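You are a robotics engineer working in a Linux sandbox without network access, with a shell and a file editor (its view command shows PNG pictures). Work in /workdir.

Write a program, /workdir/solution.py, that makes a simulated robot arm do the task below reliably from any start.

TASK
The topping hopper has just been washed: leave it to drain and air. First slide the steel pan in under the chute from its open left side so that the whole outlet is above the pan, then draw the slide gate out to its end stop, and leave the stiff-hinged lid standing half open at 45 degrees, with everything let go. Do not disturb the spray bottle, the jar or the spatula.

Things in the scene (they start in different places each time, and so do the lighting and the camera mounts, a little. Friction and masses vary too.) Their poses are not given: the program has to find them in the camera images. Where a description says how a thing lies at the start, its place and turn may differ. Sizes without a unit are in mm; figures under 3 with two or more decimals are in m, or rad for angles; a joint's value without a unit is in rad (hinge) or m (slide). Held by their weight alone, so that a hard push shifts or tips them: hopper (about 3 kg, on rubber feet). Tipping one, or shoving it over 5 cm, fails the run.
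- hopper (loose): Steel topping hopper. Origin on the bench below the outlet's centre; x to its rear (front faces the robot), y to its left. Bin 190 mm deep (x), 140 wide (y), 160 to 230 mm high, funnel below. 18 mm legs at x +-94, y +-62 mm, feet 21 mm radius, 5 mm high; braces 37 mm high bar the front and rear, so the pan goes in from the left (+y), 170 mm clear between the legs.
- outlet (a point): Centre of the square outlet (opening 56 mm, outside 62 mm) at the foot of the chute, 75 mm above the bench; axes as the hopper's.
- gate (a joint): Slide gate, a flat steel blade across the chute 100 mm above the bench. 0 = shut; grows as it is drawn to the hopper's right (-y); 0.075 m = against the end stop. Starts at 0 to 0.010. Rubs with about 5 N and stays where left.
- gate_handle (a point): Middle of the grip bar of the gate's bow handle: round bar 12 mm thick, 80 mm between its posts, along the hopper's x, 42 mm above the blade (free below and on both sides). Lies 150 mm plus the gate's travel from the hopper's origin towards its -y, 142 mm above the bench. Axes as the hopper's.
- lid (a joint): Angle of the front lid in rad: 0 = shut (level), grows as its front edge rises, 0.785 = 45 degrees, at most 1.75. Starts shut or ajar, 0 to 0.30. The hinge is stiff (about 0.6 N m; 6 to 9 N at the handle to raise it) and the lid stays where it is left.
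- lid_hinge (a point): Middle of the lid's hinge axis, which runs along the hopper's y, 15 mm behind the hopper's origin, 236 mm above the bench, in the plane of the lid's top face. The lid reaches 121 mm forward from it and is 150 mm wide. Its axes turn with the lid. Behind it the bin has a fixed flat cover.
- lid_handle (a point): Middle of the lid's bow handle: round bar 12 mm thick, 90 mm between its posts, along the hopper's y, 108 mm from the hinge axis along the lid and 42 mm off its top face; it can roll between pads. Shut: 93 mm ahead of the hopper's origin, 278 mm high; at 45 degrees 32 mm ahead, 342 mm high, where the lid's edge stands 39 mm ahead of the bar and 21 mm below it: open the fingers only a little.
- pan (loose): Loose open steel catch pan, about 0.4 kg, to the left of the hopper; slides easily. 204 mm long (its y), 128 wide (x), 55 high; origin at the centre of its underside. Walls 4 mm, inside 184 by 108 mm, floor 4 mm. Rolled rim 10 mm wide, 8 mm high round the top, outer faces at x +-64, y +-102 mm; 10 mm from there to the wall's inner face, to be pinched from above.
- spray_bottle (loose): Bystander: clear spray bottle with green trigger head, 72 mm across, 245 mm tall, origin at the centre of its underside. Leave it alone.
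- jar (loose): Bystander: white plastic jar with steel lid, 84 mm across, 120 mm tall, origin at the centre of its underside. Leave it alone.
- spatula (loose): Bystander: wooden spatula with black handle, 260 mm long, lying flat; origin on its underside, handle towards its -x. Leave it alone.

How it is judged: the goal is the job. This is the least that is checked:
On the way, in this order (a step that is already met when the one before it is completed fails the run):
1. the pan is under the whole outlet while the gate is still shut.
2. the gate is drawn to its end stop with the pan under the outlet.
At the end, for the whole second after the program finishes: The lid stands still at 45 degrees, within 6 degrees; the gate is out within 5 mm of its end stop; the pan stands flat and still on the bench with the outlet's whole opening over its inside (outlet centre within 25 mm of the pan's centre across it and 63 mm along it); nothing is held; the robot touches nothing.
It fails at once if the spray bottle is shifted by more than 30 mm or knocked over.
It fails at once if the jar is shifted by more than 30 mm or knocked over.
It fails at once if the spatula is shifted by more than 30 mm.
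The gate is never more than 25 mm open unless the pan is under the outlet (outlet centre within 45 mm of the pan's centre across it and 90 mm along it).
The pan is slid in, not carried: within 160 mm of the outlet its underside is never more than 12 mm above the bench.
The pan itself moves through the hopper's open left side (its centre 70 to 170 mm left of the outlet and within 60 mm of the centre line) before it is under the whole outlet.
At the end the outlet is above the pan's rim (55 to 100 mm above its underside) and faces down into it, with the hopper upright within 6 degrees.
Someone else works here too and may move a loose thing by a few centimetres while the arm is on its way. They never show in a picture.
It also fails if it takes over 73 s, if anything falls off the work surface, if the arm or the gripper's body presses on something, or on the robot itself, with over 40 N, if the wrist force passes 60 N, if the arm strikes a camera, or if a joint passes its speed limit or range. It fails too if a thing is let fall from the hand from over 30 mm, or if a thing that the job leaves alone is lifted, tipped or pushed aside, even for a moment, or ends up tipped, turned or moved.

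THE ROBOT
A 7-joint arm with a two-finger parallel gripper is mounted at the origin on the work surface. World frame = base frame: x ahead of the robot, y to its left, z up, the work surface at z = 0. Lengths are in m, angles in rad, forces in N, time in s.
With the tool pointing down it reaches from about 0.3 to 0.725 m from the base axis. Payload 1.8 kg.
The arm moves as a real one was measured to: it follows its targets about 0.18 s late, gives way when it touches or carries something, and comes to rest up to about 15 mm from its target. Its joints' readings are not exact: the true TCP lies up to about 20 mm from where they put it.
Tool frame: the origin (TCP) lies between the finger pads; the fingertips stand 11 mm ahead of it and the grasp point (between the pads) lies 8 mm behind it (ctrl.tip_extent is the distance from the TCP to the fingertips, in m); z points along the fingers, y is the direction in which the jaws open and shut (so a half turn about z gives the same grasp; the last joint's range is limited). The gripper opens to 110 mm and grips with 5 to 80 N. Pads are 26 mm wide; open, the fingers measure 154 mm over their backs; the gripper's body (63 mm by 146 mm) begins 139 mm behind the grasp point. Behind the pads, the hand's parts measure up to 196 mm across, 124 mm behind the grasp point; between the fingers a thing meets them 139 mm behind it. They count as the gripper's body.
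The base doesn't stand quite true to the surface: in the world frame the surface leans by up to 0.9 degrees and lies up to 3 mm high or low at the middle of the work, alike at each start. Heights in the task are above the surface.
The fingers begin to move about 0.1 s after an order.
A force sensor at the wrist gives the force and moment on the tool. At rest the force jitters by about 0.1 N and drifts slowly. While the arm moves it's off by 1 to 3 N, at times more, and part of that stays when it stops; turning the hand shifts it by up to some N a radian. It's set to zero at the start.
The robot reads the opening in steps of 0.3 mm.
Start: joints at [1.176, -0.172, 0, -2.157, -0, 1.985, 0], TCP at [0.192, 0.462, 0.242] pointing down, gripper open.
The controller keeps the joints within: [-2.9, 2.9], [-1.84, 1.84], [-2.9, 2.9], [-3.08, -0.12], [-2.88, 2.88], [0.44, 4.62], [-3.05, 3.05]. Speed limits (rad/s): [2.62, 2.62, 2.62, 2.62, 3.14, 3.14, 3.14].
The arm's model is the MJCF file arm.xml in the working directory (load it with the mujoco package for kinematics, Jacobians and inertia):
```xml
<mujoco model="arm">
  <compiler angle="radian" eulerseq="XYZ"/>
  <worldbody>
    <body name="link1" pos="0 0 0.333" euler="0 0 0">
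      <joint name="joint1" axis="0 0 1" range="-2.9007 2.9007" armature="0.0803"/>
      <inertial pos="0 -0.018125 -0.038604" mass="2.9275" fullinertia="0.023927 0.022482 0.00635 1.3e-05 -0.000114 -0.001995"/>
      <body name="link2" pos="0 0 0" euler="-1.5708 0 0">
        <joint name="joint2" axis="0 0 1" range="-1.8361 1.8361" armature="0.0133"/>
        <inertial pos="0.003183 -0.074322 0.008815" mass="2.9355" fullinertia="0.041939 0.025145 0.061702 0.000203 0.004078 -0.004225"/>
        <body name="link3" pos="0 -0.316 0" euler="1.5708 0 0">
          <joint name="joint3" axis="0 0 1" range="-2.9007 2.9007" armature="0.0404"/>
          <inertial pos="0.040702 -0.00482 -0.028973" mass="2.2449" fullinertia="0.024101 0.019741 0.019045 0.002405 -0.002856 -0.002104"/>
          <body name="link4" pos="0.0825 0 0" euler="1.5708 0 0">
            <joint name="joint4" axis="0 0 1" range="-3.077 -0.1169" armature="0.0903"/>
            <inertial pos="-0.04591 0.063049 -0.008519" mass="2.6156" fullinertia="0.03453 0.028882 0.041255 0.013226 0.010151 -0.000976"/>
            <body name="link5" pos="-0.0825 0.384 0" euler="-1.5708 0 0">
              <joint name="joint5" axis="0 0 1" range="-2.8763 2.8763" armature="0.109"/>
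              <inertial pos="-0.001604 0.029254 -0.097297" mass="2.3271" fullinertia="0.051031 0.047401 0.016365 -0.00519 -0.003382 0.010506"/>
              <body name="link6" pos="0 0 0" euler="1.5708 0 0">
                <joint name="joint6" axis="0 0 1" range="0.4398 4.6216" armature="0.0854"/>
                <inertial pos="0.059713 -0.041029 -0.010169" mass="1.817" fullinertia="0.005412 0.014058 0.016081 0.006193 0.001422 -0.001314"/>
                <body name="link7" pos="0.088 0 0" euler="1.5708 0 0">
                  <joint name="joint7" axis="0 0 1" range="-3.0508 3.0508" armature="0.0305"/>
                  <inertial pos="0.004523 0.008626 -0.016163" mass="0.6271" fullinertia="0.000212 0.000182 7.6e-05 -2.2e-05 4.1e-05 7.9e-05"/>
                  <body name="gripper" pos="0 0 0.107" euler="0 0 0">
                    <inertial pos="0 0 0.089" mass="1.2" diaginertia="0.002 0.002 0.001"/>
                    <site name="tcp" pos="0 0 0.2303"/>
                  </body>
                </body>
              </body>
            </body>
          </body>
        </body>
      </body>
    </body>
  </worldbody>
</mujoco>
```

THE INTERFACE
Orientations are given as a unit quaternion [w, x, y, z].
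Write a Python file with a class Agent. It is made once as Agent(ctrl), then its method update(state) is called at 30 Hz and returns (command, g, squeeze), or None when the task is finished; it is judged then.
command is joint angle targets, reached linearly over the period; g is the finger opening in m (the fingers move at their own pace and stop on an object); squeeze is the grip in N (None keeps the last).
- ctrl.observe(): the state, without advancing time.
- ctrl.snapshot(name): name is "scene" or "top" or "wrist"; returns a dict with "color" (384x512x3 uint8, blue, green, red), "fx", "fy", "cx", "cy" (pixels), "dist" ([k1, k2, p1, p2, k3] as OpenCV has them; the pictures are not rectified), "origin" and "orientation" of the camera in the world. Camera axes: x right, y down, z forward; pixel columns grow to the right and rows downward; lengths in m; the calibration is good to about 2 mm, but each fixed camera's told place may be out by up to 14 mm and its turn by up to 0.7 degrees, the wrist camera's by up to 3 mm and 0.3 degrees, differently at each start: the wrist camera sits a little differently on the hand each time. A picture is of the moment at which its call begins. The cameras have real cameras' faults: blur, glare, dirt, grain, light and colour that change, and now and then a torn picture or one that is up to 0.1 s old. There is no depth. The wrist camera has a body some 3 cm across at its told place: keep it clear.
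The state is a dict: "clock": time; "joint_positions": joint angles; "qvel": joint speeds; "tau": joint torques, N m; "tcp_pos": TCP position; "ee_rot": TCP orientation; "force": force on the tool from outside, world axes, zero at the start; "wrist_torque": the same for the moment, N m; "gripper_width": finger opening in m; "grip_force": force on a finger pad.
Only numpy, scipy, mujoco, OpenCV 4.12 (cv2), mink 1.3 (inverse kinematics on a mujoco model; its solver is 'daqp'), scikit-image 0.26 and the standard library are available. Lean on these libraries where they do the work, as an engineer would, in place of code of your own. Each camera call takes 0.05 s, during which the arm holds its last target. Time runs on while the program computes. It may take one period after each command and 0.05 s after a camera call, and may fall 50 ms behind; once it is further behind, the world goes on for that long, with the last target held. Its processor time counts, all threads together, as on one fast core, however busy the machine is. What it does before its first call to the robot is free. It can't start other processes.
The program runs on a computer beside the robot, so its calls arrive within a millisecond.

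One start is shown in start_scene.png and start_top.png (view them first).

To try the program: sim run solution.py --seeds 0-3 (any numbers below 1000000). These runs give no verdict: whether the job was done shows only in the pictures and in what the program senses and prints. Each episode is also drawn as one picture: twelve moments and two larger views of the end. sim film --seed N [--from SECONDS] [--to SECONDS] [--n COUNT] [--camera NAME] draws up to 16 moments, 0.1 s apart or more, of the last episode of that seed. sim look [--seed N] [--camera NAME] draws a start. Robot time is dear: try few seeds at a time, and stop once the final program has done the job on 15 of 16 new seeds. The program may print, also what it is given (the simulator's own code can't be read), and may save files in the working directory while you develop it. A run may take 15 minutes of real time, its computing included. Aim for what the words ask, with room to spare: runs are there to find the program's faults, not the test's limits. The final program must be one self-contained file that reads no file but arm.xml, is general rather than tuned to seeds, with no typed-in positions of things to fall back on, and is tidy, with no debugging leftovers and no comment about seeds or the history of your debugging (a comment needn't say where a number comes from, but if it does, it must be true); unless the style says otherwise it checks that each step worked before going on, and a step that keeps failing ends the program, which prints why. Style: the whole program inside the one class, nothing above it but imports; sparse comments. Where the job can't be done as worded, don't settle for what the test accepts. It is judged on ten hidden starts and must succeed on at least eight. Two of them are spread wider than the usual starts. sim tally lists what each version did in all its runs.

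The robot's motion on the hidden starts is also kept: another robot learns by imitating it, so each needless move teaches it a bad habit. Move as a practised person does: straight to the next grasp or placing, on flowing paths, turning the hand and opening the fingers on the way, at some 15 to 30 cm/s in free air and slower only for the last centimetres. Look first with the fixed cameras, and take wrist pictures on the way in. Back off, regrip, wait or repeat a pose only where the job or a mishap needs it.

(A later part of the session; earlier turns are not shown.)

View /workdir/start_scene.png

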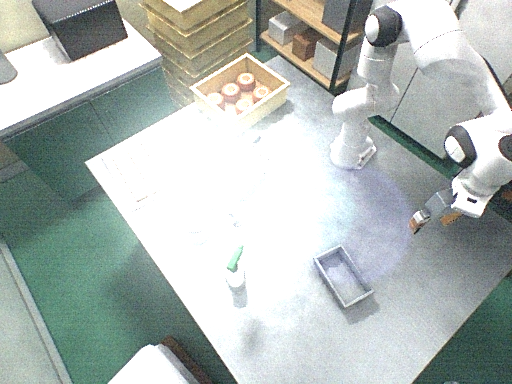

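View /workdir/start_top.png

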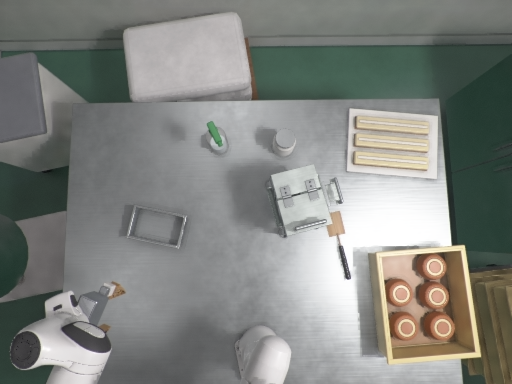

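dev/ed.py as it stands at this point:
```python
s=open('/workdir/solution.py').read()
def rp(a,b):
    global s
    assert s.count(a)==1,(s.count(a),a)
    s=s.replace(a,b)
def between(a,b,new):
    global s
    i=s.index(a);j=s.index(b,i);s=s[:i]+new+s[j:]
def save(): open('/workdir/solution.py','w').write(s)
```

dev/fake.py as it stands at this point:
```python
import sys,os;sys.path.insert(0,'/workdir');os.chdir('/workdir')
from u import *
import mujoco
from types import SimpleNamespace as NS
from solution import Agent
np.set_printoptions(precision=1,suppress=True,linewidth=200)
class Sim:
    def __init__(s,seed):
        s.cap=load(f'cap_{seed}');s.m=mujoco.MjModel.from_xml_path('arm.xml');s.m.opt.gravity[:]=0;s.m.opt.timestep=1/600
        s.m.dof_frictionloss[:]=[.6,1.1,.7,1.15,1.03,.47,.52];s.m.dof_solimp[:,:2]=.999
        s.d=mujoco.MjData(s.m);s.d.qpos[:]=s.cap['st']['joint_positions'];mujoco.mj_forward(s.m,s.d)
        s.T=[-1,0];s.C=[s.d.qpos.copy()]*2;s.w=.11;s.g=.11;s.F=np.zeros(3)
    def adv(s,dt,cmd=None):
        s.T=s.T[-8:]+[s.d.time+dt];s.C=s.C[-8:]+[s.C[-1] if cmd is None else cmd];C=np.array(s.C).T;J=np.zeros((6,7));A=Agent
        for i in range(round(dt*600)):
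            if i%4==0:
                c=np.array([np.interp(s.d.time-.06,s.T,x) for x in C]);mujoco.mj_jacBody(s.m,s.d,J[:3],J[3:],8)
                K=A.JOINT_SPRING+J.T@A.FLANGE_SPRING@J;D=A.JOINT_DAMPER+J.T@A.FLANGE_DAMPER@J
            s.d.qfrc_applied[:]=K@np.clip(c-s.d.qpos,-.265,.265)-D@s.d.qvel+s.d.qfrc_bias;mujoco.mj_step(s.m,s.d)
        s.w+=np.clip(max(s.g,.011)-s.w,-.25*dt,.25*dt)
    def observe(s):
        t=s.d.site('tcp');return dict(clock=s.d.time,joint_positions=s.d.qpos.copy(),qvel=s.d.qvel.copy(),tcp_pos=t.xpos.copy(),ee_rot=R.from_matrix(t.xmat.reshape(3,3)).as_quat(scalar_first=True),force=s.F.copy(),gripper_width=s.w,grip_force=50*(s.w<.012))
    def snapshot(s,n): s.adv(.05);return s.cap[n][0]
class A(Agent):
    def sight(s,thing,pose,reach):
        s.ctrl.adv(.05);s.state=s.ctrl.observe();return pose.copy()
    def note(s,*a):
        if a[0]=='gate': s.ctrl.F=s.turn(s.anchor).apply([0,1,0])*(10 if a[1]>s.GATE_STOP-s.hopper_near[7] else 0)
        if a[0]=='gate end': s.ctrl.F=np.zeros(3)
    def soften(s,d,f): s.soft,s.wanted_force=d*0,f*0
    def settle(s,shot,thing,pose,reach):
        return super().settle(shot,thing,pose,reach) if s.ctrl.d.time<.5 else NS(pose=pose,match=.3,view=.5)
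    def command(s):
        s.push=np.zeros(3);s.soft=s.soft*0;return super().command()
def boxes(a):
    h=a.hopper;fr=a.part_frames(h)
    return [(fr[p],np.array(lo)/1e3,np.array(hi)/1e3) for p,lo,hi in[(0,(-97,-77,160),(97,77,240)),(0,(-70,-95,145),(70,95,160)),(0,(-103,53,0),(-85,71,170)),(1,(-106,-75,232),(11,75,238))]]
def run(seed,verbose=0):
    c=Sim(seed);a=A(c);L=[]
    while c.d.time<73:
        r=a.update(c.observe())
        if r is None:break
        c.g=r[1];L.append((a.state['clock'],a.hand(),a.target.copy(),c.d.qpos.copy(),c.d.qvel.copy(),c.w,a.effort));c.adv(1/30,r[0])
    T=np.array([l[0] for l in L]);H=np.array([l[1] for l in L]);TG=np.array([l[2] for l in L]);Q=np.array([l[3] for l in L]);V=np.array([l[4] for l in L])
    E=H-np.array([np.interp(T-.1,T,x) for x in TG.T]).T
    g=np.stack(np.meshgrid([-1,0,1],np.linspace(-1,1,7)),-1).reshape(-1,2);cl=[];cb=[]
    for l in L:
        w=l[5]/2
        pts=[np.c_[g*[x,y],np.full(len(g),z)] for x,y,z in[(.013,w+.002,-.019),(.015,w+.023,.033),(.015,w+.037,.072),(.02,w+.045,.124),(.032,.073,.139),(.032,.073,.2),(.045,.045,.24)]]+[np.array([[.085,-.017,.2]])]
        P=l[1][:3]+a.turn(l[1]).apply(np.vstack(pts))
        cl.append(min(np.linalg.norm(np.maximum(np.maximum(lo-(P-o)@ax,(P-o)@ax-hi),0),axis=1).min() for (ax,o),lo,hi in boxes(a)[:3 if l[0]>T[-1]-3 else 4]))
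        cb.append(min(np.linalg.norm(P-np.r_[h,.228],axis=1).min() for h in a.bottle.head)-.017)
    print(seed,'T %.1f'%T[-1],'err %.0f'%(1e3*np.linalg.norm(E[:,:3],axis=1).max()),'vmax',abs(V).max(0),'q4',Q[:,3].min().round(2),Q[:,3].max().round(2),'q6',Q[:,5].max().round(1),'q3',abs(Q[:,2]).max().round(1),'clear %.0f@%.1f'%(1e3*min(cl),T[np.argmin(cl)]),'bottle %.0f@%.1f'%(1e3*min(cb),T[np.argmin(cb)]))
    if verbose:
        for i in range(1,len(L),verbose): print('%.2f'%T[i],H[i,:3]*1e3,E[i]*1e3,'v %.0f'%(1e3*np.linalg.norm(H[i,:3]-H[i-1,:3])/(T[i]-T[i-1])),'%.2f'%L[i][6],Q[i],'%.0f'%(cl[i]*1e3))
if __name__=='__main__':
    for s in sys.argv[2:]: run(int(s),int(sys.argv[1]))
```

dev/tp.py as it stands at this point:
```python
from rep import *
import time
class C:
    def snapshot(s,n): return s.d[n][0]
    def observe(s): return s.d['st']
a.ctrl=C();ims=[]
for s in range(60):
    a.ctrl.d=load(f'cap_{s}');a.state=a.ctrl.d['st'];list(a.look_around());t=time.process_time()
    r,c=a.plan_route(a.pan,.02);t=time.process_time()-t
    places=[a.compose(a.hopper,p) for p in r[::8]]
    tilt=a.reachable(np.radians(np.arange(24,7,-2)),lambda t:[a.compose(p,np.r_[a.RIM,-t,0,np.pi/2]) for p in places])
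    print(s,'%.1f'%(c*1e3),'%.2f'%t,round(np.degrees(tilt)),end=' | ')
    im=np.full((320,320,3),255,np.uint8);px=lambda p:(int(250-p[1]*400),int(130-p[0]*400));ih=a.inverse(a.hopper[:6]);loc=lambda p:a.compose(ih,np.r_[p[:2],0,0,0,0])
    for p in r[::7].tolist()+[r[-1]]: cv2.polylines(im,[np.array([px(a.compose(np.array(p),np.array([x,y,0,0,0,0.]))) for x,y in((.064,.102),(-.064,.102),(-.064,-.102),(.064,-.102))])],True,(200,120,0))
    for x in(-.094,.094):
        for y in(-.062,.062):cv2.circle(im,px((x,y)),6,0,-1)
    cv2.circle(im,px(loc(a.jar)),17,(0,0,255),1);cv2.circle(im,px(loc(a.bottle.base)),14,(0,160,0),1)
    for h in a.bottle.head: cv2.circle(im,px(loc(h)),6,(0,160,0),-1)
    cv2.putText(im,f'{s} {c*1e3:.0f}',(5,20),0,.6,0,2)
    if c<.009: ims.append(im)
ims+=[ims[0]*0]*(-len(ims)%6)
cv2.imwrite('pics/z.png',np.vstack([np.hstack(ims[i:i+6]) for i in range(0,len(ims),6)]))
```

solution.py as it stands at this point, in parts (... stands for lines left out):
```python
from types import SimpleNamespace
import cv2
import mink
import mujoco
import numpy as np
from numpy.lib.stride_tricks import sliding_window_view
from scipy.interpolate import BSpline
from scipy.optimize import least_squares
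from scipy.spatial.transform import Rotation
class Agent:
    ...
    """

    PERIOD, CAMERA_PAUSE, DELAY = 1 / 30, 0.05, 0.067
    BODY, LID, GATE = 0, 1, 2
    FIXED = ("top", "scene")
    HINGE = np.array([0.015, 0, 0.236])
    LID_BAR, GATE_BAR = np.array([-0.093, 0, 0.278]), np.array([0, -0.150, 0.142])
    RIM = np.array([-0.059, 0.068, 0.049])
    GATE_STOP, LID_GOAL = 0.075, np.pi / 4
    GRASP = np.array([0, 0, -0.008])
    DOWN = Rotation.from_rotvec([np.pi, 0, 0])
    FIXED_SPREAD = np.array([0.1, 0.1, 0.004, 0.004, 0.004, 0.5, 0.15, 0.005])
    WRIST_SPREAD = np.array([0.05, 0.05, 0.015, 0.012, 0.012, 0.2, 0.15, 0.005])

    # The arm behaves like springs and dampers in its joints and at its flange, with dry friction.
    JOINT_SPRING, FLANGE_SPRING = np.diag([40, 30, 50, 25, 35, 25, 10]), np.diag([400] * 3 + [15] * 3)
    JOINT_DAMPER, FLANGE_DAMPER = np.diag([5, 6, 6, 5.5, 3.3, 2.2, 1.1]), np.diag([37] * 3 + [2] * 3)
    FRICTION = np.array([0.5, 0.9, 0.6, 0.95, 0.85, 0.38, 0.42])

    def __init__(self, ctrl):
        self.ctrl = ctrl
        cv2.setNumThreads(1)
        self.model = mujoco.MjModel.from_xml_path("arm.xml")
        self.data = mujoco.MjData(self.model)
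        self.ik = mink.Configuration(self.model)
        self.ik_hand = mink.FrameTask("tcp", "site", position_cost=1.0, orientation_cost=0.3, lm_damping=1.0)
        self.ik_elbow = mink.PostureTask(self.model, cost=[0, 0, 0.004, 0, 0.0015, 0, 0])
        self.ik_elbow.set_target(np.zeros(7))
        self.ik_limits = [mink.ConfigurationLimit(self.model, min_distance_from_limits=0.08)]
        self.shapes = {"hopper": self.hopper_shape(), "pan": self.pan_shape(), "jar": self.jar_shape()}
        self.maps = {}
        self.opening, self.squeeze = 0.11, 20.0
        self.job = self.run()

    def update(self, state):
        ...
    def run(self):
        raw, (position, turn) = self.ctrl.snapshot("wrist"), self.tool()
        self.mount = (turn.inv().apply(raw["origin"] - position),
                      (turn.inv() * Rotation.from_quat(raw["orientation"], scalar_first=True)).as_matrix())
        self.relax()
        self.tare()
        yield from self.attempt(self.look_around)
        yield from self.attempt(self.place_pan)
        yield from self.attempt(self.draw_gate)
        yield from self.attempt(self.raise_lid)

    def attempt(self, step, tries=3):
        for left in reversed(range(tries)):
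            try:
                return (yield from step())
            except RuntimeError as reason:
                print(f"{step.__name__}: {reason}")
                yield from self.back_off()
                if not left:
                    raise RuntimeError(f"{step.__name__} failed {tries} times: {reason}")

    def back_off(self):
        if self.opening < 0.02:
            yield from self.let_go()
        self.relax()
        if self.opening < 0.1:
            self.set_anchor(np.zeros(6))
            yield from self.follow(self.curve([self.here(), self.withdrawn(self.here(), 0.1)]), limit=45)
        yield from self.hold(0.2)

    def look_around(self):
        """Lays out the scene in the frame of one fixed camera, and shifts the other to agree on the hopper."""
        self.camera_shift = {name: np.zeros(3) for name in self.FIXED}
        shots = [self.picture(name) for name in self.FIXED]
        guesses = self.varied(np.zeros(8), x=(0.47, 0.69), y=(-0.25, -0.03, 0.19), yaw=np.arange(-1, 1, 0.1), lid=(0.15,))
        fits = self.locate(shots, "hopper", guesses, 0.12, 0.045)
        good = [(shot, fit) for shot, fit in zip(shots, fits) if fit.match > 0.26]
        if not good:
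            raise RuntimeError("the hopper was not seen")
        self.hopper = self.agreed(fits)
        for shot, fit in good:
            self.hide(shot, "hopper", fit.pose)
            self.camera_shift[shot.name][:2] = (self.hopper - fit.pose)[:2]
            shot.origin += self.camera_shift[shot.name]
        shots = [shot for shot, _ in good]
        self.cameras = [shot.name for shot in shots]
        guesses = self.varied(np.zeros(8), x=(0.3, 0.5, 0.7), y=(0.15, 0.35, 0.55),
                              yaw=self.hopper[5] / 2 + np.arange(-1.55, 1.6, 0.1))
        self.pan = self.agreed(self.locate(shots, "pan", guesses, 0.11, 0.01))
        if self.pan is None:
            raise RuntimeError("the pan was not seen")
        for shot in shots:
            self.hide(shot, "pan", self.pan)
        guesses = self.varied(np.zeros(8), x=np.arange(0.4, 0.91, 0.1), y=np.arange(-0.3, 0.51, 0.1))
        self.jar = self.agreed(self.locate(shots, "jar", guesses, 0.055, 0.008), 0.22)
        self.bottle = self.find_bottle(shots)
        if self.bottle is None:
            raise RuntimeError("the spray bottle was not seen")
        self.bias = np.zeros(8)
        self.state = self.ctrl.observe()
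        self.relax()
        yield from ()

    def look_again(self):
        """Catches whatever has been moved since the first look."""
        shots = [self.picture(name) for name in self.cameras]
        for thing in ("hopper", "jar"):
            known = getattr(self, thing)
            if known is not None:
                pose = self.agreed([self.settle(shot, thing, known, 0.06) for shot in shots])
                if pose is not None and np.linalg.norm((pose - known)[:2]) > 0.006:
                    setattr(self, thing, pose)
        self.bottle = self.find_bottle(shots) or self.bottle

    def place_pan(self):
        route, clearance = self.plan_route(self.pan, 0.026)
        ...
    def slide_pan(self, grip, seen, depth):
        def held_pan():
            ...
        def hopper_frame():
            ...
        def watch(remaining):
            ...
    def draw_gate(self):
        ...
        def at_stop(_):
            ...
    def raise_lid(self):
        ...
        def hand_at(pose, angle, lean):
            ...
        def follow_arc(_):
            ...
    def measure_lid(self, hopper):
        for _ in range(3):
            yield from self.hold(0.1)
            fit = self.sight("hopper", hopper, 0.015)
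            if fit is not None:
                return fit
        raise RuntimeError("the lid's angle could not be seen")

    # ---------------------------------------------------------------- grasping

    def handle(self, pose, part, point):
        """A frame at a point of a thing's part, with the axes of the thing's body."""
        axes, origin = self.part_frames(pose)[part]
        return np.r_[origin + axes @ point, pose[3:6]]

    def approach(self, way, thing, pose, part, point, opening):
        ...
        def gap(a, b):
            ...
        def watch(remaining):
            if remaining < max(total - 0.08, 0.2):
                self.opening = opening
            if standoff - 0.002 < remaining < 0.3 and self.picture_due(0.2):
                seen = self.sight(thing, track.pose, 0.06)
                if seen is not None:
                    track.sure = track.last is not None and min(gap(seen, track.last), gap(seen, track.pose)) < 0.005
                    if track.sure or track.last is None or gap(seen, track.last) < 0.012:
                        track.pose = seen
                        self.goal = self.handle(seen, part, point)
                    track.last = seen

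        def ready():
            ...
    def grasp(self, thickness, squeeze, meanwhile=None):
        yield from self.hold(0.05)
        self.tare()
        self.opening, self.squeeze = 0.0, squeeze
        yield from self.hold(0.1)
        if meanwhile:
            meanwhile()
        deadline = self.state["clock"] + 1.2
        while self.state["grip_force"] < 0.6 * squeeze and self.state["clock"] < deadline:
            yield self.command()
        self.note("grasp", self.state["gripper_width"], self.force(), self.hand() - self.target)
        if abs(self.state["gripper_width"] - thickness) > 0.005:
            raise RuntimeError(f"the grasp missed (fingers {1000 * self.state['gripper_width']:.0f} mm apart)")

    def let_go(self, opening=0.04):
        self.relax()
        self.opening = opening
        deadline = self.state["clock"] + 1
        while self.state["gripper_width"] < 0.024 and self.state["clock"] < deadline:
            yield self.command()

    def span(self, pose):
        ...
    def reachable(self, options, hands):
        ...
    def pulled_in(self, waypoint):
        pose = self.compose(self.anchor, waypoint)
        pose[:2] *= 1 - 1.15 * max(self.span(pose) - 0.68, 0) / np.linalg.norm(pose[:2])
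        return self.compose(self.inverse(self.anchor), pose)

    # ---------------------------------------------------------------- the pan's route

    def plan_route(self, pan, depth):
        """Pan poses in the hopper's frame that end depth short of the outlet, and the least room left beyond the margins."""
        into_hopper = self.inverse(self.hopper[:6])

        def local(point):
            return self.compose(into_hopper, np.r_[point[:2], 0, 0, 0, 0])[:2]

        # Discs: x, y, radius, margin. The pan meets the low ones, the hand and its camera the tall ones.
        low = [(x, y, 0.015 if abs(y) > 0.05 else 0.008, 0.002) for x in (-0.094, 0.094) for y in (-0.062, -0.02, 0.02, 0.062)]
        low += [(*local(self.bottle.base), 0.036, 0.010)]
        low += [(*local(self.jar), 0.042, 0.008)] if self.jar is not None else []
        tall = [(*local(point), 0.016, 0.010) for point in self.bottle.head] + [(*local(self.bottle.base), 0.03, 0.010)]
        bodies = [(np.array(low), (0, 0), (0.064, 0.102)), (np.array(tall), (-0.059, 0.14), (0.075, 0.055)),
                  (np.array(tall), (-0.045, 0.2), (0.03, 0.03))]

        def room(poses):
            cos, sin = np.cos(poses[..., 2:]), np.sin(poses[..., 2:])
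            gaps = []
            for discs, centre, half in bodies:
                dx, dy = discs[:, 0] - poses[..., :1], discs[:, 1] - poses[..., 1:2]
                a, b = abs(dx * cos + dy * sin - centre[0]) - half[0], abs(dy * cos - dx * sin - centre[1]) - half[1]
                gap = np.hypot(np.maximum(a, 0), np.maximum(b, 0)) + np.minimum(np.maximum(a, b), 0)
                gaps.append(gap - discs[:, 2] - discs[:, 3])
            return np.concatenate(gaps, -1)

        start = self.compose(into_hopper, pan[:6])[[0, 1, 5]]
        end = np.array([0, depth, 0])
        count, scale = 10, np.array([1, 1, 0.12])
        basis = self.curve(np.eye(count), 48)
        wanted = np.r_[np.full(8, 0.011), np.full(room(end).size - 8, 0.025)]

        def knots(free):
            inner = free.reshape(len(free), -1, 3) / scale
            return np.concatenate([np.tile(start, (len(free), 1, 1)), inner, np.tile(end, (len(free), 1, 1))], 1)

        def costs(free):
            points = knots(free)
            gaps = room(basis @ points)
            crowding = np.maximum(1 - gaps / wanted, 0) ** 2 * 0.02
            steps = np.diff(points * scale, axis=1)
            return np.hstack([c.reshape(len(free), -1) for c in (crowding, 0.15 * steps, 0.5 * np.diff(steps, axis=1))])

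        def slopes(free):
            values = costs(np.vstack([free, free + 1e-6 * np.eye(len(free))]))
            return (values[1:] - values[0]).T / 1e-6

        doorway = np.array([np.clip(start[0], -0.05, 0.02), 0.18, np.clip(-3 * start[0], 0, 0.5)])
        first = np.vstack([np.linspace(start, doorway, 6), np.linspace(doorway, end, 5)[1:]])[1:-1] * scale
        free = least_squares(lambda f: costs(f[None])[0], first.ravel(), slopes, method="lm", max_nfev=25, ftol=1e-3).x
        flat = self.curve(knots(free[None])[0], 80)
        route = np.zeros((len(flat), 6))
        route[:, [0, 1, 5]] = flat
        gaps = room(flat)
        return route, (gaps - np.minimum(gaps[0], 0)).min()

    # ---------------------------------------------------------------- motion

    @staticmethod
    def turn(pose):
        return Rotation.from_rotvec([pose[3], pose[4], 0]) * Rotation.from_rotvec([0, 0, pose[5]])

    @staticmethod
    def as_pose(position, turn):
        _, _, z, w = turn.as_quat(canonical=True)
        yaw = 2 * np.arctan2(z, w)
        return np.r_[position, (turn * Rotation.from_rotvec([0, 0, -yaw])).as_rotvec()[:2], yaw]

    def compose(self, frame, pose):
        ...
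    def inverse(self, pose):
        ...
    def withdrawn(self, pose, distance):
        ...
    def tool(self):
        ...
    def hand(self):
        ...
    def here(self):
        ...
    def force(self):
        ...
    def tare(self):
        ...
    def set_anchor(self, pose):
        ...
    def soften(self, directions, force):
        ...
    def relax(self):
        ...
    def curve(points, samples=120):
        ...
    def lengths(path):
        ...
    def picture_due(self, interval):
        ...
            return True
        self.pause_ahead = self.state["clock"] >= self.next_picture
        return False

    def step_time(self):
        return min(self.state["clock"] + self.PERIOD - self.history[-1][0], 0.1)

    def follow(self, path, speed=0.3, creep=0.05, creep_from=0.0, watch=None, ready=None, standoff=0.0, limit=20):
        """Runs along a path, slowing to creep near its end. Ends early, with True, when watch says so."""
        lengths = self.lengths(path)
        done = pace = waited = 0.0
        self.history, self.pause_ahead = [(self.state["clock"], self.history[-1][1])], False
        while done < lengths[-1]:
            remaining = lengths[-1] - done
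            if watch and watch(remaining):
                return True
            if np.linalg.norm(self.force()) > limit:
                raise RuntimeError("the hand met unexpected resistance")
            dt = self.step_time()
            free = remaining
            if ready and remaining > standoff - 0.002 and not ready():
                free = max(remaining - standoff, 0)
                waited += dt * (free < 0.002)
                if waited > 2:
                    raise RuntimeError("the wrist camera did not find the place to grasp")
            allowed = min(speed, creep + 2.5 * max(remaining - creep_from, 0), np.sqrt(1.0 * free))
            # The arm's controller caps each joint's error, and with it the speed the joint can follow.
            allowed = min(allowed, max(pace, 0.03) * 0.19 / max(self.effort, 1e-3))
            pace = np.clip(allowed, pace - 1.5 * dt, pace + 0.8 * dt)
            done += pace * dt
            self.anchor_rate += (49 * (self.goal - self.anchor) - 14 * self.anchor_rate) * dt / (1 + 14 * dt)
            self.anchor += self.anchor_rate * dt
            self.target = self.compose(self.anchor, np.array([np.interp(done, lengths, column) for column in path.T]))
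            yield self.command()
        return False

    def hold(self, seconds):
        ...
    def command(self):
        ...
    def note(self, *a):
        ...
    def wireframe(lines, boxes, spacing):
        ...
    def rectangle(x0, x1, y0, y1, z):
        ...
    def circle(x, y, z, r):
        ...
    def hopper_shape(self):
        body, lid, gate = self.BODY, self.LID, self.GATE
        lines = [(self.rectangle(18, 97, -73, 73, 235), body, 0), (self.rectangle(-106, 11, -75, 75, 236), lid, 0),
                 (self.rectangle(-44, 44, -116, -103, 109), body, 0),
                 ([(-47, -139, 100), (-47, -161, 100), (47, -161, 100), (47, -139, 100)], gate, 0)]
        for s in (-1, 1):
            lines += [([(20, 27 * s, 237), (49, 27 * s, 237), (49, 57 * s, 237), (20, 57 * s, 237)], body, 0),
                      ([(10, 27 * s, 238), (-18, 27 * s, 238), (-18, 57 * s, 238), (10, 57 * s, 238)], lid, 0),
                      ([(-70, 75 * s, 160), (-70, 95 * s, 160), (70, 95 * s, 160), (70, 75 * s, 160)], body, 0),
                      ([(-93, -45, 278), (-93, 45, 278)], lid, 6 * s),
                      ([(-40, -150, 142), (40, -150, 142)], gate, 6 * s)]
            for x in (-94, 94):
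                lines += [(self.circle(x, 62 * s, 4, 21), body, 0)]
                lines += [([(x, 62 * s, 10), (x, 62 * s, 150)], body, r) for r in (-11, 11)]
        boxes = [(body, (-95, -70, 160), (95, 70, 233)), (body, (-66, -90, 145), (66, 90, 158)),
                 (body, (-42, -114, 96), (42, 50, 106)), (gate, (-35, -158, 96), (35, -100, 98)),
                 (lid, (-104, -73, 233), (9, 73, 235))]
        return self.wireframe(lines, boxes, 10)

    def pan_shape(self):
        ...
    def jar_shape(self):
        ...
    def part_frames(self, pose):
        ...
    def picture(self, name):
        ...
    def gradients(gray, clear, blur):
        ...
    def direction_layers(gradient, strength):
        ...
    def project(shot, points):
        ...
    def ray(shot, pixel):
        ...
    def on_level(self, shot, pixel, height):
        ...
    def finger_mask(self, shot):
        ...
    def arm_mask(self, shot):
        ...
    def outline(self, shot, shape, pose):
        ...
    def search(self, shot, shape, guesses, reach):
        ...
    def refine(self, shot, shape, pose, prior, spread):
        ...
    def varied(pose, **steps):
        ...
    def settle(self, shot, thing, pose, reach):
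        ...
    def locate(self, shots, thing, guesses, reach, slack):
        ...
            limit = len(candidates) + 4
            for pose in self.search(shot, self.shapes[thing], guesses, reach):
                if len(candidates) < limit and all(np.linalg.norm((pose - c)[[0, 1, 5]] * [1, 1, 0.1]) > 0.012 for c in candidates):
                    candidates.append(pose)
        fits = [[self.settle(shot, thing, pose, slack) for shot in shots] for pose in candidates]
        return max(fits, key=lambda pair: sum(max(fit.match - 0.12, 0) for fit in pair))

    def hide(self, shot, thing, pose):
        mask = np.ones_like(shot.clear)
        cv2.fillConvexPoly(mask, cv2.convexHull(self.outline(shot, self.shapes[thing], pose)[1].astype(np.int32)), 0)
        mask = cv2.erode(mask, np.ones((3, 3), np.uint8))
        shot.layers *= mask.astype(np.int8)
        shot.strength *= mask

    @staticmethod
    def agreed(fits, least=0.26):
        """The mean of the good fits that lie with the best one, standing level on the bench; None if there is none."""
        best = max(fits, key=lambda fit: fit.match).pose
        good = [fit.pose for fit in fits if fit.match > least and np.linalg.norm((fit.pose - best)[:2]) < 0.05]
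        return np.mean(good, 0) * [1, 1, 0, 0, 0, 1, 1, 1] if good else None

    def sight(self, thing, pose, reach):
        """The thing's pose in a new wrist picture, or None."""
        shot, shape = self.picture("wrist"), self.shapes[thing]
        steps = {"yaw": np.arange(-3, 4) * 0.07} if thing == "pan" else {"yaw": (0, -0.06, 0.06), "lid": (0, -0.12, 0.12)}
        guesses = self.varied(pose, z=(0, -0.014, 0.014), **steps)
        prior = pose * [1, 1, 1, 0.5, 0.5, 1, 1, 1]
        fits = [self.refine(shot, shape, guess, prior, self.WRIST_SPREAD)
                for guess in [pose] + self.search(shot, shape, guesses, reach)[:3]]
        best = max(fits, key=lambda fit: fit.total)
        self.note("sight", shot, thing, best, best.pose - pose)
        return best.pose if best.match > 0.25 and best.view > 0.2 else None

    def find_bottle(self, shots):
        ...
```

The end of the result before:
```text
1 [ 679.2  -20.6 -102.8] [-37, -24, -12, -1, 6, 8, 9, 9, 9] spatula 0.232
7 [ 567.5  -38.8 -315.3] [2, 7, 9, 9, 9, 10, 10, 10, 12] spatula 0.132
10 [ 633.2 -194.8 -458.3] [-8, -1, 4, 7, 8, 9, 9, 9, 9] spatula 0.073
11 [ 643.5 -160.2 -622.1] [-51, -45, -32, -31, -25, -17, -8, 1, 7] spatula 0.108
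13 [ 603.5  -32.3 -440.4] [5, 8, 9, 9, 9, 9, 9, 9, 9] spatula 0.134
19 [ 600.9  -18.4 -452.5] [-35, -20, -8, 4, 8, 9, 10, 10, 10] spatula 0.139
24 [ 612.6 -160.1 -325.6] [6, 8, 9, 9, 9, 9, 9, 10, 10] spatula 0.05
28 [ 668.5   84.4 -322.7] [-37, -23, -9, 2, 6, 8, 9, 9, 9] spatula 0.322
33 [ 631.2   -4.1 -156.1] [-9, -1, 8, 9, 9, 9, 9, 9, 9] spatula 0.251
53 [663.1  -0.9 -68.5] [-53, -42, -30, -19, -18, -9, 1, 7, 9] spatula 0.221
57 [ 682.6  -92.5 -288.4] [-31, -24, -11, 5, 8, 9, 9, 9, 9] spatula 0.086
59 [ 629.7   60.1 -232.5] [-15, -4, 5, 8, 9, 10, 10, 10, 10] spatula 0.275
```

```bash
cd /workdir/dev; python - <<'E'
from ed import *
between('    def attempt(','    def look_around','''    def attempt(self, step, tries=3):
        for left in reversed(range(tries)):
            try:
                return (yield from step())
            except RuntimeError as reason:
                print(f"{step.__name__}: {reason}")
                yield from self.back_off()
                if not left:
                    raise RuntimeError(f"{step.__name__} failed {tries} times: {reason}")
                if self.bottle is not None:
                    self.look_again()

    def back_off(self):
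        if self.opening == 0:
            yield from self.let_go(0.03)
        self.relax()
        if self.way_out is not None:
            self.set_anchor(np.zeros(6))
            yield from self.follow(self.curve([self.here(), self.here() + self.way_out]), creep=0.1, limit=50)
            self.way_out = None
        yield from self.hold(0.2)

''')
rp("        self.maps = {}\n","        self.maps = {}\n        self.bottle = self.way_out = None\n        self.swivel_left = self.MOST_SWIVEL\n")
rp("    RIM = np.array([-0.059, 0.068, 0.049])\n","    RIM, LEG = np.array([-0.059, 0.068, 0.049]), np.array([-0.094, 0.062, 0.08])\n    PIVOT = np.array([0.094, -0.062, 0, 0, 0, 0])\n    MOST_SWIVEL = 0.33  # about PIVOT; moves the hopper's centre by 37 mm\n")
rp("        yield from self.attempt(self.place_pan)\n","        yield from self.attempt(self.place_pan, 4)\n")
rp("        self.bottle = self.find_bottle(shots)\n        if self.bottle is None:\n            raise RuntimeError(\"the spray bottle was not seen\")\n        self.bias = np.zeros(8)\n","        self.wood = self.find_wood(shots[0])\n        self.bias = np.zeros(8)\n        self.bottle = self.find_bottle(shots)\n        if self.bottle is None:\n            raise RuntimeError(\"the spray bottle was not seen\")\n")
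between('    def look_again(','    # ---------------------------------------------------------------- grasping','''    def look_again(self, pan_hint=None):
        """Catches whatever has been moved since the last look."""
        def newer(known, fits):
            pose = self.agreed(fits)
            self.note("again", known, [f.pose for f in fits], [f.match for f in fits])
            if pose is None or np.linalg.norm((pose - known)[[0, 1, 5]] * [1, 1, 0.15]) < 0.006:
                return known
            return np.r_[pose[:6], known[6:]]

        shots = [self.picture(name) for name in self.cameras]
        self.hopper = newer(self.hopper, [self.settle(shot, "hopper", self.hopper, 0.06) for shot in shots])
        self.bottle = self.find_bottle(shots) or self.bottle
        for shot in shots:
            self.hide(shot, "hopper", self.hopper)
        if self.jar is not None:
            self.jar = newer(self.jar, self.locate(shots, "jar", [self.jar], 0.06, 0.008))
        guesses = self.varied(self.pan, yaw=np.arange(-3, 4) * 0.08) if pan_hint is None else [pan_hint]
        self.pan = newer(self.pan, self.locate(shots, "pan", guesses, 0.06, 0.008))

    def sighted_hopper(self, pose):
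        self.hopper[6:] = pose[6:]
        self.bias = pose - self.hopper

    def swivelled(self, frame, angle, pose):
        """Where a pose ends up when the hopper at frame turns about its rear right foot."""
        pivot = self.compose(frame, self.PIVOT)
        return self.compose(self.compose(pivot, np.r_[np.zeros(5), angle]), self.compose(self.inverse(pivot), pose))

    def open_doorway(self):
        """If the bottle or the jar leaves the pan no way in, turns the hopper's open side away from it by a leg."""
        room = self.plan_route(self.hopper, self.pan)[1]
        if room > 0:
            return
        angle = 0
        for trial in np.arange(self.swivel_left, 0.07, -0.042)[::-1]:
            turned = self.swivelled(self.hopper, trial, self.hopper[:6])
            foot = self.handle(np.r_[turned, 0, 0], self.BODY, self.LEG * [1, -1, 0])[:2]
            if room > 0.004 or (np.linalg.norm(self.wood - foot, axis=1) < 0.03).any():
                break
            angle, room = trial, self.plan_route(turned, self.pan)[1]
        if room < -0.006:
            raise RuntimeError("the spray bottle or the jar blocks the hopper's open side")
        if not angle:
            return
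        print(f"The pan's way in is blocked: turning the hopper by {np.degrees(angle):.0f} degrees.")

        grip = np.array([0, 0, 0, 0, -0.6, 0])
        lane = [np.array([-0.08, 0.04, 0.18, 0, -0.2, 0]), np.array([-0.055, 0, 0.08, 0, -0.45, 0]), self.withdrawn(grip, 0.045)]
        self.set_anchor(self.handle(self.hopper + self.bias, self.BODY, self.LEG))
        seen = yield from self.approach([self.here(), *lane, grip], "hopper", self.hopper + self.bias, self.BODY, self.LEG, 0.056)
        self.sighted_hopper(seen)
        self.way_out = np.r_[self.turn(seen).apply([-0.05, 0, 0.06]), 0, 0, 0]
        yield from self.grasp(0.018, 60)

        pivot = self.compose(seen, self.PIVOT)[:3]

        def drag(_):
            forward = np.cross([0, 0, 1], self.hand()[:3] - pivot)
            forward /= np.linalg.norm(forward)
            self.soft = np.eye(3) - np.outer(forward, forward)
            self.push += 0.12 * (-(self.force() @ forward) * forward - self.push)
            self.note("lid", self.force() @ forward, self.force())

        self.swivel_left -= angle
        start = self.target
        self.set_anchor(np.zeros(6))
        path = np.array([self.swivelled(seen, a, start) for a in np.linspace(0, angle, 20)])
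        yield from self.follow(path, speed=0.05, creep=0.025, watch=drag, limit=38)
        yield from self.hold(0.2)
        yield from self.let_go(0.05)
        self.hopper[:6] = self.swivelled(self.hopper, angle, self.hopper[:6])
        self.set_anchor(self.handle(self.hopper + self.bias, self.BODY, self.LEG))
        self.lane_out = [self.compose(self.anchor, pose) for pose in lane[::-1]]

    def place_pan(self):
        self.lane_out = []
        yield from self.open_doorway()
        places = [self.compose(self.hopper, pose) for pose in self.plan_route(self.hopper, self.pan)[0][::8]]
        tilt = self.reachable(np.radians(np.arange(24, 7, -2)), lambda t: [
            self.compose(place, np.r_[self.RIM, -t, 0, np.pi / 2]) for place in places])
        grip = np.array([0, 0, 0, -tilt, 0, np.pi / 2])

        self.set_anchor(self.handle(self.pan + self.bias * [1, 1, 1, 0, 0, 0, 0, 0], self.BODY, self.RIM))
        overhung = np.linalg.norm((self.pan - self.hopper)[:2]) < 0.15
        way = [self.here(), *(self.compose(self.inverse(self.anchor), pose) for pose in self.lane_out)]
        way += [grip + [0, overhung * np.tan(tilt) * height, height, 0, 0, 0] for height in (0.17, 0.1, 0.05, 0)]
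        seen = yield from self.approach(way, "pan", self.pan + self.bias * [1, 1, 1, 0, 0, 0, 0, 0], self.BODY, self.RIM, 0.046)
        yield from self.grasp(0.010, 40, lambda: self.look_again(seen * [1, 1, 0, 0, 0, 1, 0, 0]))
        self.bias = (seen - self.pan) * [1, 1, 1, 0, 0, 0, 0, 0]
        self.note("bias", self.bias)

        # The less the hand leans away, the sooner it meets the funnel's lip.
        depth = max(0.026, 0.130 - 0.112 * np.tan(tilt) - self.RIM[1])
        while (yield from self.slide_pan(np.r_[self.RIM, grip[3:]], seen, depth)):
            self.relax()
            self.look_again(self.pan)
        yield from self.let_go(0.027)

    def slide_pan(self, grip, seen, depth):
        """Slides the held pan in along the bench. Returns True if it stopped because the hopper was moved."""
        def hopper_frame():
            return np.r_[(self.hopper + self.bias)[:2], seen[2:5], self.hopper[5]]

        def watch(remaining):
            if self.state["gripper_width"] < 0.004:
                raise RuntimeError("the pan slipped from the fingers")
            before = self.pan
            held = np.r_[self.compose(self.hand(), self.inverse(grip)), 0, 0]
            self.pan = (held - self.bias) * [1, 1, 0, 0, 0, 1, 0, 0]
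            heading = (self.pan - before)[:2] / (np.linalg.norm((self.pan - before)[:2]) + 1e-4)
            if remaining < 0.1 or not self.picture_due(0.28):
                return False
            self.cameras.reverse()
            shot = self.picture(self.cameras[0])
            fit = self.settle(shot, "hopper", self.hopper, 0.05)
            if fit.match > 0.3 and np.linalg.norm((fit.pose - self.hopper)[:2]) > 0.012:
                self.hopper[:6] = self.agreed([fit])[:6]
                return True
            self.hide(shot, "hopper", self.hopper)
            fit = self.settle(shot, "pan", self.pan, 0.01)
            self.note("slide", shot, "pan", fit, fit.pose - self.pan)
            if fit.match > 0.28 and fit.view > 0.25:
                # A late picture shows the pan further back, so only the sideways error counts.
                miss = (fit.pose - self.pan)[:2]
                self.bias[:2] -= 0.3 * np.clip(miss - heading * (heading @ miss), -0.008, 0.008)
                self.goal = hopper_frame()

        route, room = self.plan_route(self.hopper, self.pan, depth)
        self.note("route", room, depth, grip)
        if room < -0.007:
            raise RuntimeError("the pan's way in is blocked")
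        self.set_anchor(hopper_frame())
        path = np.array([self.compose(pose, grip) for pose in route])
        path += np.linspace(1, 0, len(path))[:, None] ** 2 * (self.here() - path[0])
        self.soften(np.diag([0, 0, 1.0]), np.array([0, 0, 4.0]))
        if (yield from self.follow(path, speed=0.17 if room > 0.004 else 0.11, gather=0.35, watch=watch, limit=18)):
            return True
        yield from self.hold(0.1)
        if not self.under_outlet(self.pan):
            raise RuntimeError("the pan did not get under the outlet")
        return False

    def under_outlet(self, pan):
        across, along = self.compose(self.inverse(pan[:6]), self.hopper[:6])[:2]
        self.note("under", across, along)
        return abs(across) < 0.02 and abs(along) < 0.058

    def check_pan(self):
        shot = self.picture("scene")
        hopper = self.settle(shot, "hopper", self.hopper, 0.05)
        self.hide(shot, "hopper", hopper.pose)
        fit = self.settle(shot, "pan", self.pan, 0.04)
        self.note("slide", shot, "pan", fit, np.r_[self.compose(self.inverse(hopper.pose[:6]), fit.pose[:6]), hopper.match])

    def draw_gate(self):
        hopper = self.hopper + self.bias
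        bar = self.handle(hopper, self.GATE, self.GATE_BAR)
        lean = self.reachable(np.radians(np.arange(5, 41, 5)), lambda a: [
            self.compose(bar, np.array([0, hopper[7] - self.GATE_STOP, 0, 0.3, -a, 0]))])
        grip = self.as_pose(np.zeros(3), Rotation.from_euler("yx", [-lean, 0.3]))
        self.set_anchor(bar)
        start = self.here()
        way = [start]
        if start[1] > 0.1:
            way += [self.withdrawn(start, 0.06), self.withdrawn(start, 0.11) - [0.04, 0, 0, 0, 0, 0],
                    np.r_[-0.14, 0.29, 0.18, start[3:]], np.r_[-0.11, 0.16, 0.23, (start[3:] + grip[3:]) / 2],
                    self.withdrawn(grip, 0.22) * [1, 0.5, 1, 1, 1, 1]]
        way += [self.withdrawn(grip, d) for d in (0.11, 0.05, 0)]
        self.sighted_hopper((yield from self.approach(way, "hopper", hopper, self.GATE, self.GATE_BAR, 0.044)))
        yield from self.grasp(0.012, 30, self.check_pan)

        start, origin = self.here(), self.hand()[:3]
        out, expected = self.turn(self.anchor).apply([0, -1, 0]), self.GATE_STOP - self.hopper[7]
        record = []

        def at_stop(_):
            record.append(((self.hand()[:3] - origin) @ out, -self.force() @ out))
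            self.note("gate", *record[-1])
            travel, pull = np.array(record).T
            sliding = pull[(travel > 0.01) & (travel < expected - 0.008)]
            rubbing = np.median(sliding) if sliding.size else 5
            return (len(record) > 4 and travel[-1] > expected - 0.008 and travel[-1] - travel[-4] < 0.001
                    and pull[-2:].mean() > rubbing + 2.5)

        self.soften(np.eye(3) - np.outer(out, out), np.zeros(3))
        self.push = 4 * out
        path = self.curve([start, start - [0, expected + 0.022, 0, 0, 0, 0]])
        stopped = yield from self.follow(path, speed=0.12, creep=0.028, creep_from=0.026, watch=at_stop, limit=15)
        self.note("gate end", record[-1][0], expected, stopped)
        self.hopper[7] = min(self.hopper[7] + record[-1][0], self.GATE_STOP)
        if not stopped or self.state["gripper_width"] < 0.005:
            raise RuntimeError("the gate did not reach its end stop")
        yield from self.let_go(0.04)

    def raise_lid(self):
        hopper = self.hopper + self.bias

        def hand_at(angle, lean):
            bar = self.handle(np.r_[hopper[:6], angle, 0], self.LID, self.LID_BAR)
            return self.compose(bar, np.array([0, 0, 0, 0, angle - lean, -np.pi / 2]))

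        # The hand turns with the lid: a bar rolling between the pads would add to the pull that tips the hopper.
        lean = self.reachable(np.radians([25, 30, 20, 35, 15, 40, 45]), lambda a: [
            hand_at(hopper[6], a), self.withdrawn(hand_at(self.LID_GOAL, a), 0.04)])
        grip = np.array([0, 0, 0, 0, hopper[6] - lean, -np.pi / 2])
        self.set_anchor(self.handle(hopper, self.LID, self.LID_BAR))
        start = self.here()
        way = [start]
        if start[1] < -0.1:
            way += [self.withdrawn(start, 0.07), np.r_[0.03, -0.21, 0.06, 0.6 * start[3:] + 0.4 * grip[3:]],
                    self.withdrawn(grip, 0.11) - [0, 0.04, 0, 0, 0, 0]]
        way += [self.withdrawn(grip, d) for d in (0.075, 0.035, 0)]
        hopper = yield from self.approach(way, "hopper", hopper, self.LID, self.LID_BAR, 0.04)
        self.sighted_hopper(hopper)
        yield from self.grasp(0.012, 30)

        self.set_anchor(self.handle(hopper, self.BODY, self.HINGE))
        axis = self.turn(hopper).apply([0, 1, 0])

        def swing(_):
            forward = np.cross(axis, self.hand()[:3] - self.anchor[:3])
            forward /= np.linalg.norm(forward)
            self.soft = np.eye(3) - np.outer(forward, forward)
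            self.push = np.sign(missing) * 5 * forward
            x, _, z = self.compose(self.inverse(self.anchor), self.hand())[:3]
            self.hopper[6] = np.arctan2(z, -x) - offset
            self.note("lid", self.force() @ forward, self.force())

        x, _, z = self.compose(self.inverse(self.anchor), self.hand())[:3]
        offset = np.arctan2(z, -x) - hopper[6]
        for _ in range(3):
            start, missing = self.here(), self.LID_GOAL - self.hopper[6]
            path = np.array([self.compose(np.array([0, 0, 0, 0, a, 0]), start) for a in np.linspace(0, missing, 30)])
            yield from self.follow(path, speed=0.15, creep=0.04, watch=swing, limit=18)
            yield from self.hold(0.15)
            swing(0)
            self.relax()
            offset += self.hopper[6]
            yield from self.measure_lid()
            offset -= self.hopper[6]
            if abs(self.hopper[6] - self.LID_GOAL) < 0.045:
                break
        yield from self.let_go(0.034)
        yield from self.follow(self.curve([self.here(), self.withdrawn(self.here(), 0.05)]), creep=0.15)
        self.way_out = None
        yield from self.measure_lid()
        if abs(self.hopper[6] - self.LID_GOAL) > 0.08:
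            raise RuntimeError(f"the lid stands at {np.degrees(self.hopper[6]):.0f} degrees")

    def measure_lid(self):
        """Updates the lid's angle from a wrist picture; without a clear one, the angle felt by the hand stands."""
        for _ in range(2):
            yield from self.hold(0.05)
            self.note("felt", self.hopper[6])
            pose = self.sight("hopper", self.hopper + self.bias, 0.015)
            if pose is not None:
                return self.sighted_hopper(pose)

''')
rp("    def plan_route(self, pan, depth):","    def plan_route(self, hopper, pan, depth=0.026):")
rp("self.inverse(self.hopper[:6])\n\n        def local","self.inverse(hopper[:6])\n\n        def local")
rp('''            if remaining < max(total - 0.08, 0.2):
                self.opening = opening
            if standoff - 0.002 < remaining < 0.3 and''','''            if remaining < max(total - 0.08, 0.2):
                self.opening = opening
            self.way_out = self.withdrawn(self.target, 0.09) - self.target if remaining < 0.09 else None
            if 0.02 < remaining < 0.3 and''')
rp("def let_go(self, opening=0.04):","def let_go(self, opening):")
rp('''        while self.state["gripper_width"] < 0.024 and''','''        while self.state["gripper_width"] < opening - 0.01 and''')
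rp("if abs(self.state[\"gripper_width\"] - thickness) > 0.005:","if not thickness - 0.0065 < self.state[\"gripper_width\"] < thickness + 0.003:")
rp("def follow(self, path, speed=0.3, creep=0.05, creep_from=0.0, watch=None, ready=None, standoff=0.0, limit=20):","def follow(self, path, speed=0.28, gather=0.8, creep=0.05, creep_from=0.0, watch=None, ready=None, standoff=0.0, limit=20):")
rp('''        done = pace = waited = 0.0
''','''        bends = np.linalg.norm(np.gradient(np.gradient(path[:, :3], lengths, axis=0), lengths, axis=0), axis=1)
        cruise = np.minimum(np.sqrt(0.8 / (bends + 1e-6)), speed)
        done = pace = waited = 0.0
''')
rp("            allowed = min(speed, creep","            ahead = lengths >= min(done, lengths[-1])\n            bending = np.sqrt(cruise[ahead] ** 2 + 1.0 * (lengths[ahead] - done)).min()\n            allowed = min(speed, bending, creep")
rp("pace + 0.8 * dt","pace + gather * dt")
rp("        prior = pose * [1, 1, 1, 0.5, 0.5, 1, 1, 1]\n","")
rp("self.refine(shot, shape, guess, prior,","self.refine(shot, shape, guess, pose,")
rp("0.015, 0.012, 0.012, 0.2","0.015, 0.008, 0.008, 0.2")
rp("best.view > 0.2 else","best.view > 0.15 else")
between("    def hide(","    @staticmethod\n    def agreed",'''    def hide(self, shot, thing, pose):
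        """Blanks a known thing's edges and whatever it covers, so that nothing else is matched to them."""
        mask, shape, frames = np.ones_like(shot.clear), self.shapes[thing], self.part_frames(pose)
        for part, low, high in shape.boxes:
            axes, origin = frames[part]
            corners = np.stack(np.meshgrid(*zip(low, high)), -1).reshape(-1, 3) @ axes.T + origin
            cv2.fillConvexPoly(mask, cv2.convexHull(self.project(shot, corners)[0].round().astype(np.int32)), 0)
        for pixel in self.outline(shot, shape, pose)[1].round().astype(int).tolist():
            cv2.circle(mask, pixel, 1, 0, -1)
        mask = cv2.erode(mask, np.ones((3, 3), np.uint8))
        shot.layers *= mask.astype(np.int8)
        shot.strength *= mask

''')
rp("                lines += [(self.circle(x, 62 * s, 4, 21), body, 0)]\n","                lines += [(self.circle(x, 62 * s, 4, 21), body, 0), ([(x, 70 * s, 178), (x, 70 * s, 230)], body, 0)]\n")
import ed
ed.s+='''
    def find_wood(self, shot):
        """Points on the bench that have the colour of the spatula's blade."""
        blue, green, red = cv2.split(cv2.blur(shot.color, (3, 3))[::2, ::2].astype(int))
        pixels = 2 * np.argwhere((red - blue > 40) & (red - green > 12))[:, ::-1]
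        rays = np.c_[(pixels - shot.centre) / shot.focal, np.ones(len(pixels))] @ shot.axes.T
        return shot.origin[:2] - rays[:, :2] * shot.origin[2] / rays[:, 2:]
'''
save()
E
sed -i 's/s.hopper_near\[7\]/s.hopper[7]/; s/^    def soften/    def check_pan(s): pass\n    def look_again(s,h=None): pass\n    def soften/' fake.py
sed -i 's/max(s.g,.011)-s.w/max(s.g,.0125)-s.w/; s/s.w<.012/s.w<.013/' fake.py
sed -i 's/a.plan_route(a.pan,.02)/a.plan_route(a.hopper,a.pan)/' tp.py
export OMP_NUM_THREADS=1; python tp.py; python fake.py 0 0 5 7 13 1 10 11 19 28 53 57 59 | grep -v Done
```

```text
0 9.2 0.01 24 | 1 -36.8 0.03 24 | 2 9.2 0.01 22 | 3 8.3 0.01 24 | 4 9.8 0.01 20 | 5 8.6 0.01 14 | 6 10.2 0.01 24 | 7 2.2 0.02 24 | 8 9.0 0.01 24 | 9 9.5 0.01 24 | 10 -8.0 0.02 24 | 11 -51.1 0.02 24 | 12 9.5 0.01 24 | 13 5.3 0.02 14 | 14 6.0 0.01 24 | 15 9.1 0.01 24 | 16 9.6 0.01 24 | 17 9.4 0.01 24 | 18 10.5 0.01 24 | 19 -35.7 0.02 24 | 20 10.5 0.00 24 | 21 9.1 0.01 24 | 22 9.7 0.01 24 | 23 8.4 0.01 18 | 24 6.1 0.01 24 | 25 10.2 0.01 24 | 26 9.5 0.01 24 | 27 10.0 0.01 24 | 28 -37.2 0.03 24 | 29 9.1 0.01 24 | 30 8.9 0.01 24 | 31 9.0 0.01 24 | 32 9.8 0.01 24 | 33 -9.1 0.02 24 | 34 9.1 0.01 24 | 35 9.2 0.01 24 | 36 10.3 0.01 24 | 37 8.5 0.01 24 | 38 9.4 0.01 24 | 39 10.4 0.00 24 | 40 7.6 0.01 24 | 41 9.3 0.01 24 | 42 9.6 0.01 24 | 43 9.9 0.01 24 | 44 9.7 0.01 24 | 45 9.1 0.01 24 | 46 9.2 0.01 24 | 47 9.3 0.01 24 | 48 8.9 0.01 24 | 49 8.9 0.01 24 | 50 8.6 0.01 24 | 51 9.3 0.01 24 | 52 9.5 0.01 24 | 53 -53.0 0.02 22 | 54 9.6 0.01 24 | 55 8.6 0.01 24 | 56 9.1 0.01 24 | 57 -30.7 0.03 24 | 58 8.9 0.01 24 | 59 -14.4 0.03 24 | draw_gate: the gate did not reach its end stop
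draw_gate: the gate did not reach its end stop
draw_gate: the gate did not reach its end stop
Stopped: draw_gate failed 3 times: the gate did not reach its end stop
0 T 18.2 err 9 vmax [0.7 0.9 0.4 1.  0.6 0.8 0.8] q4 -2.56 -1.2 q6 2.4 q3 0.2 clear 11@5.9 bottle 178@4.1
draw_gate: the gate did not reach its end stop
draw_gate: the gate did not reach its end stop
draw_gate: the gate did not reach its end stop
Stopped: draw_gate failed 3 times: the gate did not reach its end stop
5 T 18.5 err 10 vmax [0.6 0.9 0.2 1.1 0.4 0.8 0.6] q4 -2.16 -1.12 q6 2.3 q3 0.1 clear 13@6.7 bottle 75@5.4
draw_gate: the gate did not reach its end stop
draw_gate: the gate did not reach its end stop
draw_gate: the gate did not reach its end stop
Stopped: draw_gate failed 3 times: the gate did not reach its end stop
7 T 19.0 err 10 vmax [0.7 0.8 0.4 0.9 0.6 0.7 1. ] q4 -2.21 -1.42 q6 2.3 q3 0.2 clear 12@6.7 bottle 24@7.0
draw_gate: the gate did not reach its end stop
draw_gate: the gate did not reach its end stop
draw_gate: the gate did not reach its end stop
Stopped: draw_gate failed 3 times: the gate did not reach its end stop
13 T 18.1 err 10 vmax [0.6 0.9 0.3 1.2 0.4 0.8 0.7] q4 -2.22 -1.08 q6 2.3 q3 0.2 clear 13@6.4 bottle 50@4.9
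The pan's way in is blocked: turning the hopper by 12 degrees.
draw_gate: the gate did not reach its end stop
draw_gate: the gate did not reach its end stop
draw_gate: the gate did not reach its end stop
Stopped: draw_gate failed 3 times: the gate did not reach its end stop
1 T 24.5 err 61 vmax [2.  0.7 2.1 1.2 2.3 1.8 2.2] q4 -2.68 -0.48 q6 4.5 q3 1.5 clear 0@2.9 bottle 23@11.9
The pan's way in is blocked: turning the hopper by 7 degrees.
draw_gate: the gate did not reach its end stop
draw_gate: the gate did not reach its end stop
draw_gate: the gate did not reach its end stop
Stopped: draw_gate failed 3 times: the gate did not reach its end stop
10 T 24.7 err 58 vmax [1.2 0.8 0.9 0.7 2.3 2.  2.2] q4 -2.7 -1.28 q6 3.2 q3 0.3 clear 0@3.2 bottle 106@11.4
The pan's way in is blocked: turning the hopper by 19 degrees.
draw_gate: the gate did not reach its end stop
draw_gate: the gate did not reach its end stop
draw_gate: the gate did not reach its end stop
Stopped: draw_gate failed 3 times: the gate did not reach its end stop
11 T 28.4 err 57 vmax [1.3 0.8 1.1 1.  2.3 2.  2.2] q4 -2.75 -1.34 q6 3.2 q3 0.3 clear 0@3.3 bottle 140@14.7
The pan's way in is blocked: turning the hopper by 9 degrees.
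draw_gate: the gate did not reach its end stop
draw_gate: the gate did not reach its end stop
draw_gate: the gate did not reach its end stop
Stopped: draw_gate failed 3 times: the gate did not reach its end stop
19 T 23.7 err 33 vmax [1.  0.9 0.6 1.4 2.2 1.9 2. ] q4 -2.8 -1.15 q6 2.9 q3 0.2 clear 0@2.5 bottle 27@11.7
The pan's way in is blocked: turning the hopper by 12 degrees.
draw_gate: the gate did not reach its end stop
draw_gate: the gate did not reach its end stop
draw_gate: the gate did not reach its end stop
Stopped: draw_gate failed 3 times: the gate did not reach its end stop
28 T 23.6 err 35 vmax [0.7 0.8 0.4 1.2 2.2 2.  2. ] q4 -2.62 -1.49 q6 3.0 q3 0.1 clear 0@2.6 bottle 29@11.6
The pan's way in is blocked: turning the hopper by 19 degrees.
draw_gate: the gate did not reach its end stop
draw_gate: the gate did not reach its end stop
raise_lid: the lid stands at 21 degrees
raise_lid: the lid stands at 25 degrees
raise_lid: the lid stands at 29 degrees
Stopped: raise_lid failed 3 times: the lid stands at 29 degrees
53 T 45.5 err 113 vmax [2.  1.5 2.1 1.5 2.4 1.8 1.9] q4 -2.74 -0.54 q6 4.6 q3 2.5 clear 0@2.9 bottle 31@14.8
The pan's way in is blocked: turning the hopper by 9 degrees.
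draw_gate: the gate did not reach its end stop
draw_gate: the gate did not reach its end stop
draw_gate: the gate did not reach its end stop
Stopped: draw_gate failed 3 times: the gate did not reach its end stop
57 T 24.9 err 60 vmax [1.2 0.8 1.  0.9 2.3 2.  2.2] q4 -2.66 -0.97 q6 3.2 q3 0.3 clear 0@3.0 bottle 29@11.9
The pan's way in is blocked: turning the hopper by 7 degrees.
draw_gate: the gate did not reach its end stop
draw_gate: the gate did not reach its end stop
draw_gate: the gate did not reach its end stop
Stopped: draw_gate failed 3 times: the gate did not reach its end stop
59 T 22.3 err 41 vmax [0.9 0.8 0.6 1.4 2.3 2.  2. ] q4 -2.73 -1.62 q6 3.0 q3 0.2 clear 0@2.5 bottle 28@9.9
```

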